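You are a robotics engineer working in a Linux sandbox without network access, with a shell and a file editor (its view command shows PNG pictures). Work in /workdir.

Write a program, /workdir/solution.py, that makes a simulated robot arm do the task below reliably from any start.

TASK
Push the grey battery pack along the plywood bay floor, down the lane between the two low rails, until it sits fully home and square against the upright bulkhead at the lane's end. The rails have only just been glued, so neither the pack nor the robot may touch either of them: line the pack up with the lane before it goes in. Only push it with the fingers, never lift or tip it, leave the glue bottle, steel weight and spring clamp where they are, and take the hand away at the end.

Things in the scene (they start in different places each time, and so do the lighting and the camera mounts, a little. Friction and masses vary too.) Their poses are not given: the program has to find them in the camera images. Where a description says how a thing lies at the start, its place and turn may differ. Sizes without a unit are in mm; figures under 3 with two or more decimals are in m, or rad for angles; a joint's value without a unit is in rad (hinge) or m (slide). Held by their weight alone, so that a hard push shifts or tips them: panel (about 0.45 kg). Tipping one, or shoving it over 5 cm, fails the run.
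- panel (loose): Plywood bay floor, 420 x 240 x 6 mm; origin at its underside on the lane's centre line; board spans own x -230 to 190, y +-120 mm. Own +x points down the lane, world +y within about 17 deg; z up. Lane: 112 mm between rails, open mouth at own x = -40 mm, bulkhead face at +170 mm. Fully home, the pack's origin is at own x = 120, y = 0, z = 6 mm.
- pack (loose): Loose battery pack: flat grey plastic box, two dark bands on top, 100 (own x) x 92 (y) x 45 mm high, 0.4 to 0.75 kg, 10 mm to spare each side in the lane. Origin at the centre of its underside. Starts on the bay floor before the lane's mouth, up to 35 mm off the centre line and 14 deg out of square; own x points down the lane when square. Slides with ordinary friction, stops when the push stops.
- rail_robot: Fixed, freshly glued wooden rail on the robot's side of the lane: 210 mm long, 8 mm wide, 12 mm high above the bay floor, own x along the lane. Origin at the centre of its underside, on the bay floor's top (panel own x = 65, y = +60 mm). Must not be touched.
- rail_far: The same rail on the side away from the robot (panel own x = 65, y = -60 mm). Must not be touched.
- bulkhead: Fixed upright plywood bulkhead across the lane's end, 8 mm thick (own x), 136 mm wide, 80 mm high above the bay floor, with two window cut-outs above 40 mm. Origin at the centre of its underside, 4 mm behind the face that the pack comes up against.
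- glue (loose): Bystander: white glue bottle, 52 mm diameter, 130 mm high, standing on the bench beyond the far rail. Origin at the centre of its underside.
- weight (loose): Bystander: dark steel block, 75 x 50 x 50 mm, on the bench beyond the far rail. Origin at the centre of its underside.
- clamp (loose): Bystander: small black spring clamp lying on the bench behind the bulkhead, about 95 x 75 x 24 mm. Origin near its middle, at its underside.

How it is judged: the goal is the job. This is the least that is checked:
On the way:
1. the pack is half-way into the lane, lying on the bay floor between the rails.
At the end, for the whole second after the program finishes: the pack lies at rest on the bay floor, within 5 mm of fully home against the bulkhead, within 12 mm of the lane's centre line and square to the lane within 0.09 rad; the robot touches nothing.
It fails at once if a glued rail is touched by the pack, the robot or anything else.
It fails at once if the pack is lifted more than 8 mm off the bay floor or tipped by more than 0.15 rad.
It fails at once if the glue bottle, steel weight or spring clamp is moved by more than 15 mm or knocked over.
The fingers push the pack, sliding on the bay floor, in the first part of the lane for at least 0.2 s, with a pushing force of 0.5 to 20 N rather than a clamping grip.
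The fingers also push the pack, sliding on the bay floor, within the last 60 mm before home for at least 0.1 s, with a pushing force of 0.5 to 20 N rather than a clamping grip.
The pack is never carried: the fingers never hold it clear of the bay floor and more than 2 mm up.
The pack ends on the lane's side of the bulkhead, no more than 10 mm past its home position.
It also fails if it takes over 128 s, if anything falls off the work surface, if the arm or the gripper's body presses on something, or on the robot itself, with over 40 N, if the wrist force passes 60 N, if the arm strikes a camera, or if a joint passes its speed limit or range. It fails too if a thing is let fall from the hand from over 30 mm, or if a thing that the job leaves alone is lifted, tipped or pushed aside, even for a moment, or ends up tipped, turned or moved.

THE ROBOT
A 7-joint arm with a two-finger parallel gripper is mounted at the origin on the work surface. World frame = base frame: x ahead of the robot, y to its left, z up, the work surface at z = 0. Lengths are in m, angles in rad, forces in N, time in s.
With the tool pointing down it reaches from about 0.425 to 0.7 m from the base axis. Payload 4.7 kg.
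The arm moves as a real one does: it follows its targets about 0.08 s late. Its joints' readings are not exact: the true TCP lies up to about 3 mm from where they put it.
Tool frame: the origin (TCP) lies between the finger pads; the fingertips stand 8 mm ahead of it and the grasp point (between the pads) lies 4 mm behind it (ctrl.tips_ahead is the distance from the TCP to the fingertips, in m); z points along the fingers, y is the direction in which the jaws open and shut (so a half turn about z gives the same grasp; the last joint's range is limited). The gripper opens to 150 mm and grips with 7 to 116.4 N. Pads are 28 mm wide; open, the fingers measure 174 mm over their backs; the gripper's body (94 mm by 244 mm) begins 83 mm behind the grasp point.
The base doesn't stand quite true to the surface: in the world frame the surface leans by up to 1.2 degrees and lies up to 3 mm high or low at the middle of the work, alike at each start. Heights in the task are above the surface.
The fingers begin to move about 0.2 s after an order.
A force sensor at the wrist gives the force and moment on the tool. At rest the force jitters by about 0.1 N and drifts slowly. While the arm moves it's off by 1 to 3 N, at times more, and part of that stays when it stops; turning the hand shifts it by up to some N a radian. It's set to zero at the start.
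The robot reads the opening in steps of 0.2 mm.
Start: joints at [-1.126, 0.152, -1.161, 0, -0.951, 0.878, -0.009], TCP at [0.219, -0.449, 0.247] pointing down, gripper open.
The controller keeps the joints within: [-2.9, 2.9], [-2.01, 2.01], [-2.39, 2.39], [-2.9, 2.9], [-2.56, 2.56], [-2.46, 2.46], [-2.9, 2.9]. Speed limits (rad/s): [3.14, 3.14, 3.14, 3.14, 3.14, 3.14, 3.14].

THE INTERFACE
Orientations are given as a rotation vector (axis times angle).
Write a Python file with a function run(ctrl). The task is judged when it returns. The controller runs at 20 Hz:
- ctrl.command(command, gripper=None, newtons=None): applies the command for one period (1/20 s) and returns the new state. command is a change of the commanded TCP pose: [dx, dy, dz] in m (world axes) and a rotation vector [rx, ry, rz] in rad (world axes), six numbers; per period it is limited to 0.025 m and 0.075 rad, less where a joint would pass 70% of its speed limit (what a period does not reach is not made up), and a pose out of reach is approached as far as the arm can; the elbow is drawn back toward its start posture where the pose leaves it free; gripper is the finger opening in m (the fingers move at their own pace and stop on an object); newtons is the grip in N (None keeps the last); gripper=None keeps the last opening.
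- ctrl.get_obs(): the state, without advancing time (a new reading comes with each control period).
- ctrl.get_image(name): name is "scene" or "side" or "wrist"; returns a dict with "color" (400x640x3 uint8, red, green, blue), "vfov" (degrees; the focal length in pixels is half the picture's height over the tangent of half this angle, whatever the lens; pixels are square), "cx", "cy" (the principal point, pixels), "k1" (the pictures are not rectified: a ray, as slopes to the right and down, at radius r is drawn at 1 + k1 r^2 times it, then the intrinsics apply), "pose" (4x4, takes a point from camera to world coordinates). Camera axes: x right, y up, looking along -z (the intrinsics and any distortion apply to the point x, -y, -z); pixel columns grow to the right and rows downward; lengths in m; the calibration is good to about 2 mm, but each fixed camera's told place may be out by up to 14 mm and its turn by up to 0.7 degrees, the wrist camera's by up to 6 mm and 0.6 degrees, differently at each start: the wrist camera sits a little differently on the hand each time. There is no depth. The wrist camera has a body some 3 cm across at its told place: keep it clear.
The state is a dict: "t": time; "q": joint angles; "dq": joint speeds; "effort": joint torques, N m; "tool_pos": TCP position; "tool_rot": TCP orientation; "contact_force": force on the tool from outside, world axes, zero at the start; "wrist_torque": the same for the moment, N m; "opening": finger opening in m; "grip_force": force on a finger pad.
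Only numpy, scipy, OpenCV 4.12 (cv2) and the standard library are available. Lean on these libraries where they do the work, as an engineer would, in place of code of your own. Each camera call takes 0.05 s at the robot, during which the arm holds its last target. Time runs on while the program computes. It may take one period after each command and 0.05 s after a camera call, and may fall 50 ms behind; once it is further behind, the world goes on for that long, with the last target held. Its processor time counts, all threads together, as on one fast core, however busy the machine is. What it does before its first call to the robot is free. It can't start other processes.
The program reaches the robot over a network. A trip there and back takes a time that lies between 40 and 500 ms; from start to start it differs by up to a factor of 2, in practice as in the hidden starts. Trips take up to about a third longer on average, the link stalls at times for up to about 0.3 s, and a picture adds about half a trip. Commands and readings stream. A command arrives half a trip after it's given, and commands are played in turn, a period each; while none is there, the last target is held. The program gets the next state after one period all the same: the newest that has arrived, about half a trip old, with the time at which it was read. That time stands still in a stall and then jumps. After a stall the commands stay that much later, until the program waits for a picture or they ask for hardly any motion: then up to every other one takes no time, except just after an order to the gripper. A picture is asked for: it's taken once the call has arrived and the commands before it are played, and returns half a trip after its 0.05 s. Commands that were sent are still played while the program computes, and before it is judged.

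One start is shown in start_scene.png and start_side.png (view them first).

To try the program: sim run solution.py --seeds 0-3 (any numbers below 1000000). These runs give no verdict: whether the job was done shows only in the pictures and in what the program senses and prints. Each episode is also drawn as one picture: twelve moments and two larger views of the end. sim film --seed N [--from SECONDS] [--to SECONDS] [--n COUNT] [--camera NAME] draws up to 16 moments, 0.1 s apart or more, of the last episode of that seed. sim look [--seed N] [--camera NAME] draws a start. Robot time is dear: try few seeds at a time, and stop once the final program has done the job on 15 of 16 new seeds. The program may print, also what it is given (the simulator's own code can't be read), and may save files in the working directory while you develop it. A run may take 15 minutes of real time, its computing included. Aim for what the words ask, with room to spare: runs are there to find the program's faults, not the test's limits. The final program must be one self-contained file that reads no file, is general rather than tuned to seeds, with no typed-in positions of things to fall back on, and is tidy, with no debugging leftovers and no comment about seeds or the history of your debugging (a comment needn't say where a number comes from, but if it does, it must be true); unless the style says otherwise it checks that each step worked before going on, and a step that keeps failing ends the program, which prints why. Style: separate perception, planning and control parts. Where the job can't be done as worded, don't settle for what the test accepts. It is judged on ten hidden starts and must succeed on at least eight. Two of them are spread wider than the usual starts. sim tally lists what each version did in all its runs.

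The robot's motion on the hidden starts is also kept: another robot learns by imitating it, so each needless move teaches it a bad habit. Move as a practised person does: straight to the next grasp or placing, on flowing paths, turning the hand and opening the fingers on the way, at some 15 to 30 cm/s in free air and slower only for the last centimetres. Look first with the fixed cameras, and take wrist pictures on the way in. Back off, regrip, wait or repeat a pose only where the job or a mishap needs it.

View /workdir/start_scene.png

View /workdir/start_side.png

```bash
cd /workdir; ls -la; sim --help; sim run --help; sim look --help; sim film --help; nproc; python3 -c "import cv2, scipy; print(cv2.__version__, scipy.__version__)"; pip list 2>/dev/null
```

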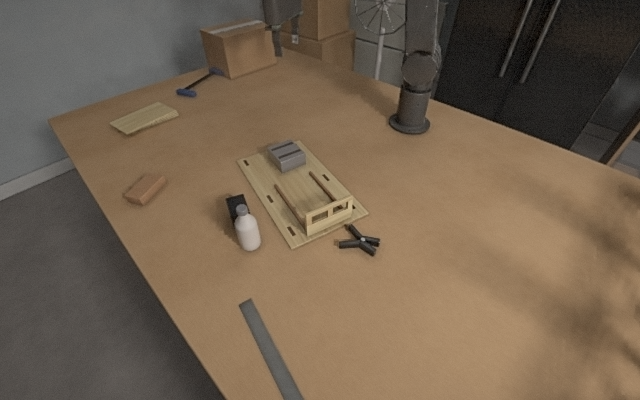

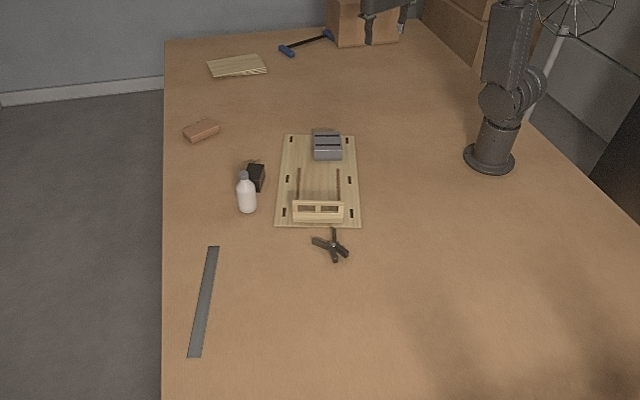

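```text
total 660
drwxr-xr-x  3 agent agent   4096 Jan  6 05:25 .
drwxr-xr-x 23 root  root    4096 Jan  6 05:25 ..
drwxr-xr-x  2 agent agent   4096 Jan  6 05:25 pics
-rw-r--r--  1 agent agent 328587 Jan  1  1970 start_scene.png
-rw-r--r--  1 agent agent 329843 Jan  1  1970 start_side.png
usage: sim [-h] {run,look,film,tally} ...

positional arguments:
  {run,look,film,tally}

options:
  -h, --help            show this help message and exit
usage: sim run [-h] [--seeds SEEDS] [--film] program

positional arguments:
  program

options:
  -h, --help     show this help message and exit
  --seeds SEEDS
  --film
usage: sim look [-h] [--seed SEED] [--camera CAMERA]

options:
  -h, --help       show this help message and exit
  --seed SEED
  --camera CAMERA
usage: sim film [-h] [--seed SEED] [--from START] [--to STOP] [--n N]
                [--camera CAMERA]

options:
  -h, --help       show this help message and exit
  --seed SEED
  --from START
  --to STOP
  --n N
  --camera CAMERA
4
4.12.0 1.16.1
```

```bash
cd /workdir; mkdir -p dev; cat > dev/probe.py <<'E'
import numpy as np, pickle, time, cv2
def run(ctrl):
    np.set_printoptions(precision=4,suppress=True)
    o=ctrl.get_obs(); print(o); print([a for a in dir(ctrl) if not a.startswith('_')], ctrl.tips_ahead)
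    d={'obs':o}
    for n in ['scene','side','wrist']:
        im=ctrl.get_image(n); d[n]=im
        print(n,{k:v for k,v in im.items() if k!='color'}, ctrl.get_obs()['t'])
    pickle.dump(d,open('/workdir/dev/p_%d.pkl'%(time.time()*1000),'wb'))
E
sim run dev/probe.py --seeds 0; ls pics dev; sim look --seed 1 --camera wrist; sim look --seed 1; ls pics
```

```text
seed 0: ran (2.95 s)
  peaks (forces smoothed over 0.04 s; joint_speed as a share of its limit): {'wrist_N': 0.12, 'joint_speed': 0.0}
  printed:
    {'t': 0.0, 'q': array([-1.1273,  0.1518, -1.1608,  0.0045, -0.9561,  0.8738, -0.0093]), 'dq': array([-0.003 , -0.0025, -0.002 ,  0.0001,  0.0023,  0.0064,  0.0005]), 'effort': array([ -0.013 , -43.4477,  34.6472,  -0.9374,   2.79  ,   0.3309,
             0.0231]), 'tool_pos': array([ 0.2202, -0.4482,  0.2459]), 'tool_rot': array([1.6637, 2.6631, 0.0065]), 'contact_force': array([0., 0., 0.]), 'wrist_torque': array([-0.0029, -0.0019, -0.0043]), 'grip_force': 0.0, 'opening': 0.149974}
    ['MotionError', 'command', 'get_image', 'get_obs', 'tips_ahead'] 0.008
    scene {'vfov': 68.33498927780289, 'cx': 320.5045370281151, 'cy': 198.5489080120353, 'k1': -0.043287010207639164, 'pose': array([[-0.7127, -0.5212,  0.4695,  0.9776],
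           [ 0.7014, -0.5237,  0.4835,  0.4836],
           [-0.0061,  0.6739,  0.7388,  0.6397],
           [ 0.    ,  0.    ,  0.    ,  1.    ]])} 0.375
    side {'vfov': 51.58584510421817, 'cx': 317.9919082355855, 'cy': 197.39406148488064, 'k1': -0.011611572755801191, 'pose': array([[-0.9736, -0.1528,  0.1696,  0.8042],
           [ 0.2281, -0.6763,  0.7005,  0.8749],
           [ 0.0077,  0.7206,  0.6933,  0.8239],
           [ 0.    ,  0.    ,  0.    ,  1.    ]])} 0.9583
    wrist {'vfov': 71.70056274676993, 'cx': 318.58640455763435, 'cy': 195.42602000552395, 'k1': -0.033544823674990044, 'pose': array([[-0.899 ,  0.4272,  0.0963,  0.2531],
           [-0.4379, -0.8749, -0.2069, -0.5141],
           [-0.0041, -0.2281,  0.9736,  0.4403],
           [ 0.    ,  0.    ,  0.    ,  1.    ]])} 1.45
1 run
dev:
p_1799213192574.pkl
probe.py

pics:
picture: /workdir/pics/look_1.png
picture: /workdir/pics/look_2.png
look_1.png
look_2.png
```

View /workdir/pics/look_1.png

View /workdir/pics/look_2.png

```bash
cd /workdir; python3 -c "
import cv2,numpy as np
a=cv2.imread('start_scene.png')[120:270,210:400];b=cv2.imread('start_side.png')[115:265,220:410]
cv2.imwrite('dev/z.png',cv2.resize(np.hstack([a,b]),None,fx=4.5,fy=4.5,interpolation=cv2.INTER_CUBIC))
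print(cv2.imread('pics/look_1.png').shape)
import pickle,glob
from scipy.spatial.transform import Rotation as R
d=pickle.load(open(glob.glob('dev/p_*')[0],'rb'))
T=np.eye(4);T[:3,:3]=R.from_rotvec(d['obs']['tool_rot']).as_matrix();T[:3,3]=d['obs']['tool_pos']
np.set_printoptions(precision=4,suppress=True)
print(T);print(np.linalg.inv(T)@d['wrist']['pose'])
"
```

View /workdir/dev/z.png

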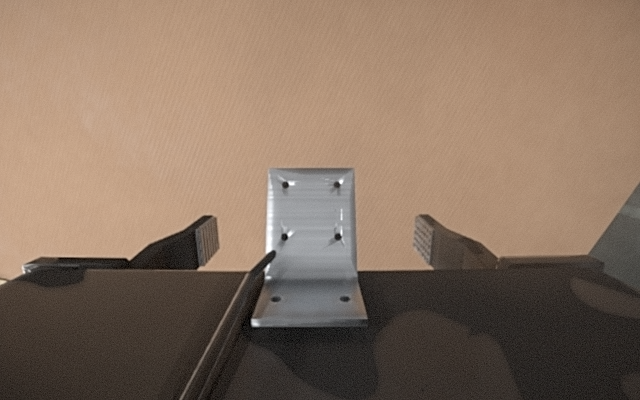

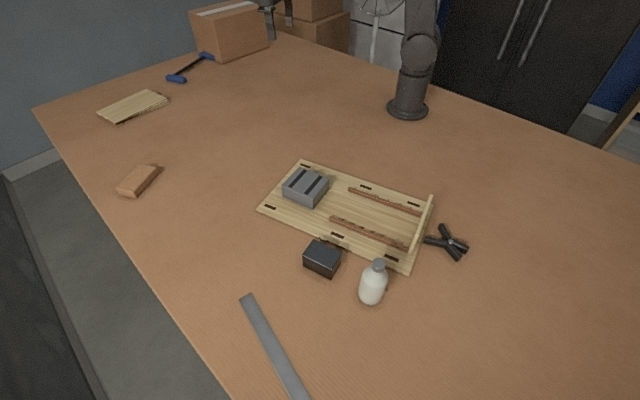

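```text
(400, 640, 3)
[[-0.4386  0.8987  0.0035  0.2202]
 [ 0.8987  0.4386  0.0027 -0.4482]
 [ 0.0009  0.0043 -1.      0.2459]
 [ 0.      0.      0.      1.    ]]
[[ 0.0008 -0.9738 -0.2273 -0.0735]
 [-1.     -0.0008  0.      0.0015]
 [-0.0002  0.2273 -0.9738 -0.1944]
 [ 0.      0.      0.      1.    ]]
```

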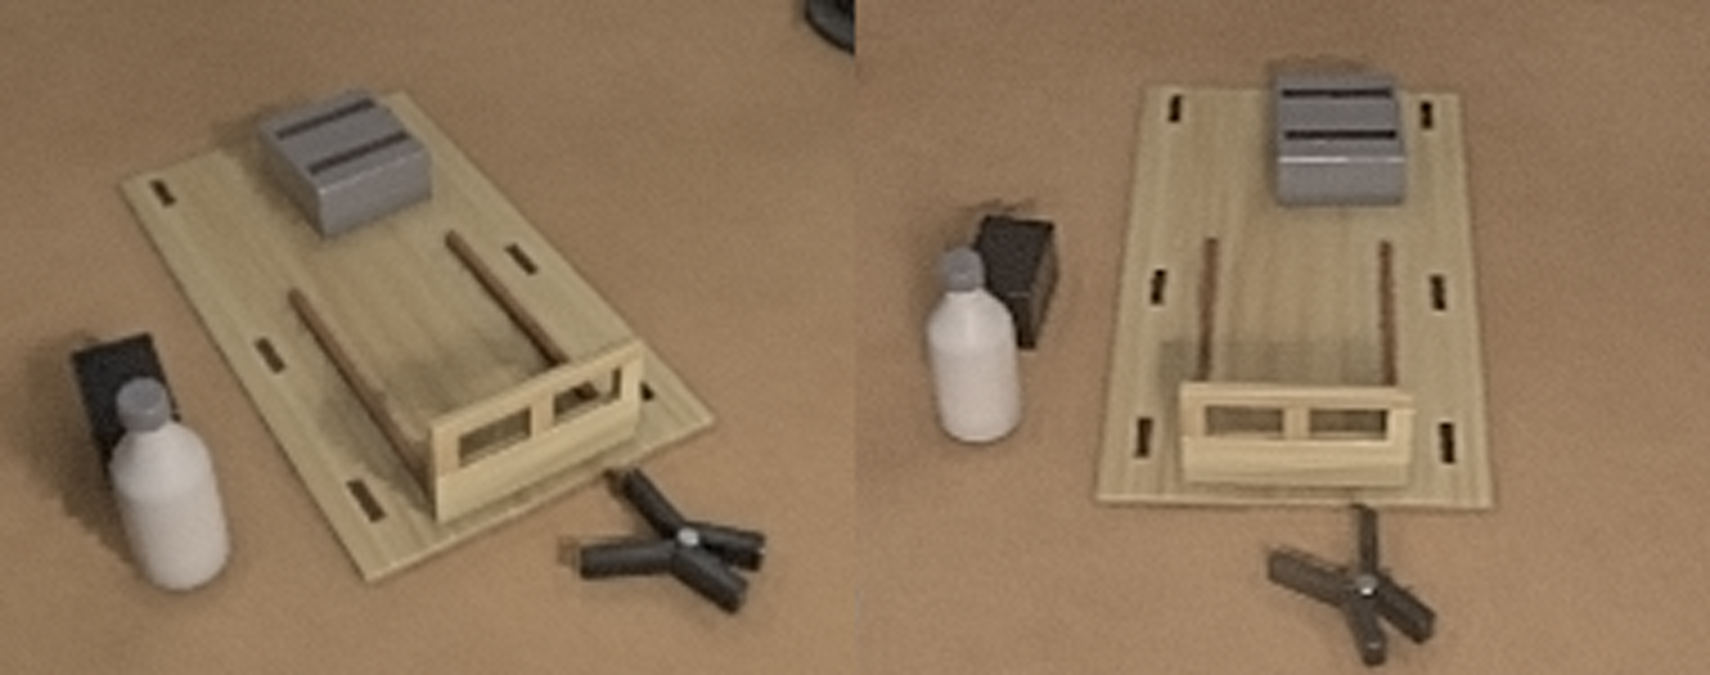

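```bash
cd /workdir; for s in 2 3 4 5 6 7 8 9 10 11 12 13; do for c in scene side; do f=$(sim look --seed $s --camera $c | awk '{print $2}'); mv $f dev/look_${c}_$s.png; done; done; python3 -c "
import cv2,numpy as np
for c in ['scene','side']:
    im=[cv2.imread(f'dev/look_{c}_{s}.png') for s in range(2,14)]
    cv2.imwrite(f'dev/all_{c}.png',np.vstack([np.hstack(im[i:i+3]) for i in range(0,12,3)]))
"; sim tally
```

View /workdir/dev/all_scene.png

View /workdir/dev/all_side.png

```text
version 1, dev/probe.py: 1 runs, on seeds 0; peak wrist force 0 N, highest fall 0 mm, largest shift of a thing to be left alone 0 mm
The program as it stands hasn't run.
```

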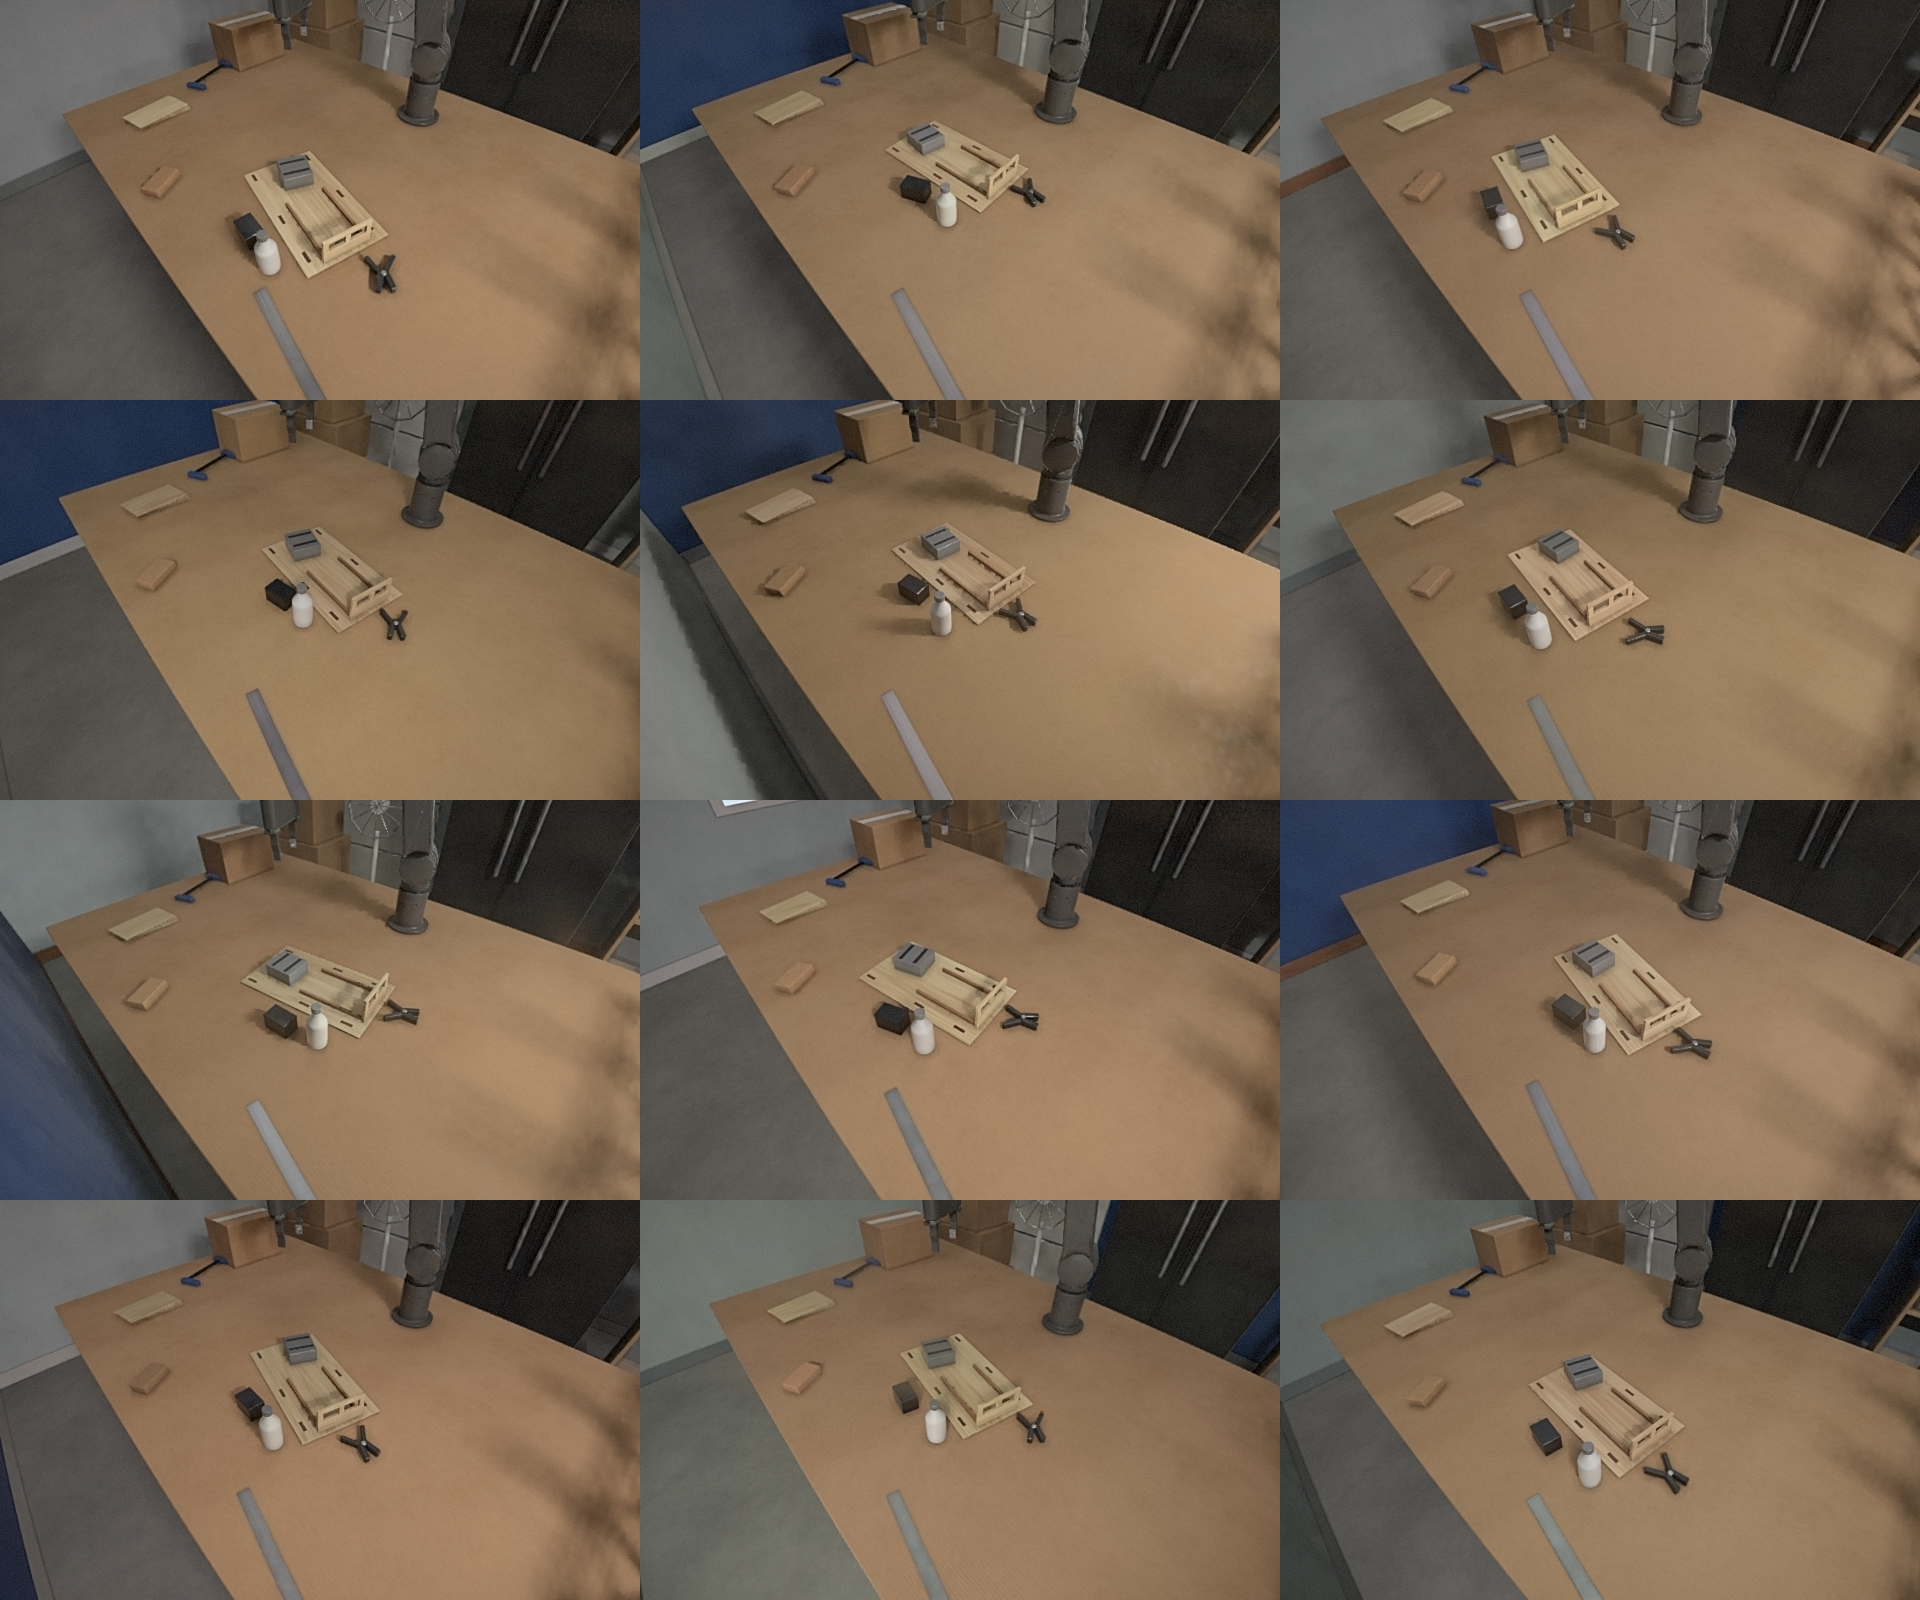

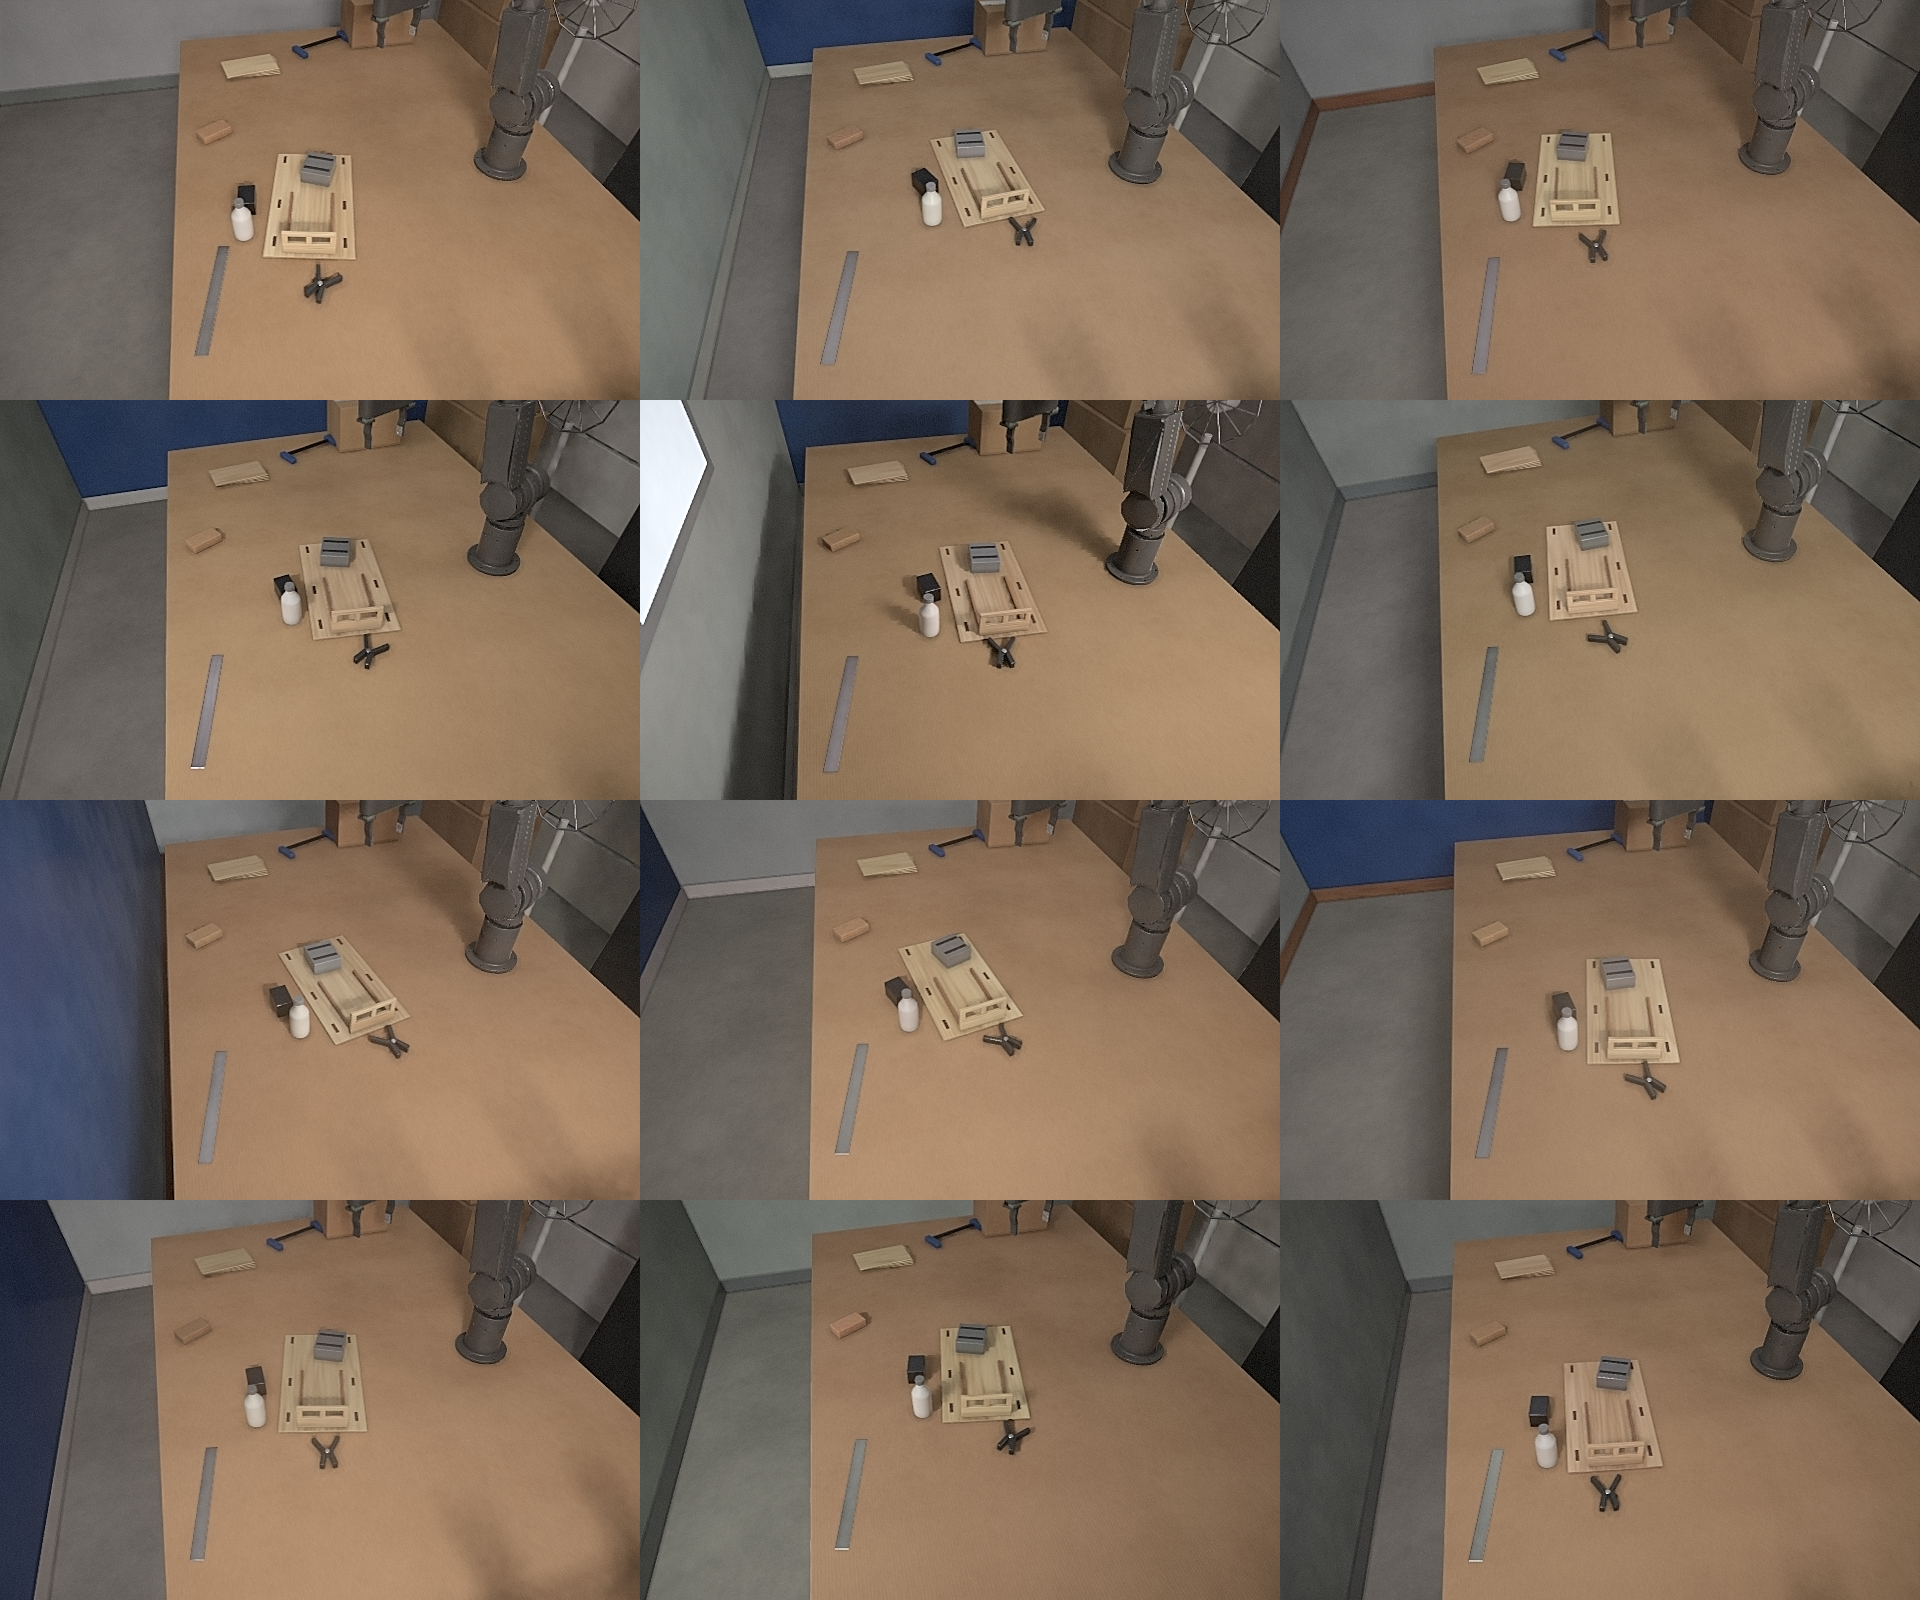

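```bash
cd /workdir; cat > dev/common.py <<'E'
import numpy as np, cv2, pickle, glob
from scipy.spatial.transform import Rotation as R
np.set_printoptions(precision=4,suppress=True,linewidth=150)
def proj(im,P,T=None):
    T=im['pose'] if T is None else T
    c=(P-T[:3,3])@T[:3,:3]
    x=c[...,0]/-c[...,2]; y=c[...,1]/c[...,2]
    f=200/np.tan(np.radians(im['vfov'])/2); s=1+im['k1']*(x*x+y*y)
    return np.stack([im['cx']+f*x*s,im['cy']+f*y*s],-1)
def ortho(im,xs,ys,z,T=None):
    X,Y=np.meshgrid(xs,ys); uv=proj(im,np.stack([X,Y,0*X+z],-1),T).astype(np.float32)
    return cv2.remap(im['color'],uv[...,0],uv[...,1],cv2.INTER_CUBIC)
E
cd dev; python3 -c "
from common import *
d=pickle.load(open(glob.glob('p_*')[0],'rb'))
xs=np.arange(.2,.9,.001);ys=np.arange(.4,-.4,-.001)
cv2.imwrite('z.png',np.hstack([ortho(d[n],xs,ys,.006) for n in ['scene','side']])[...,::-1])
"
```

View /workdir/dev/z.png

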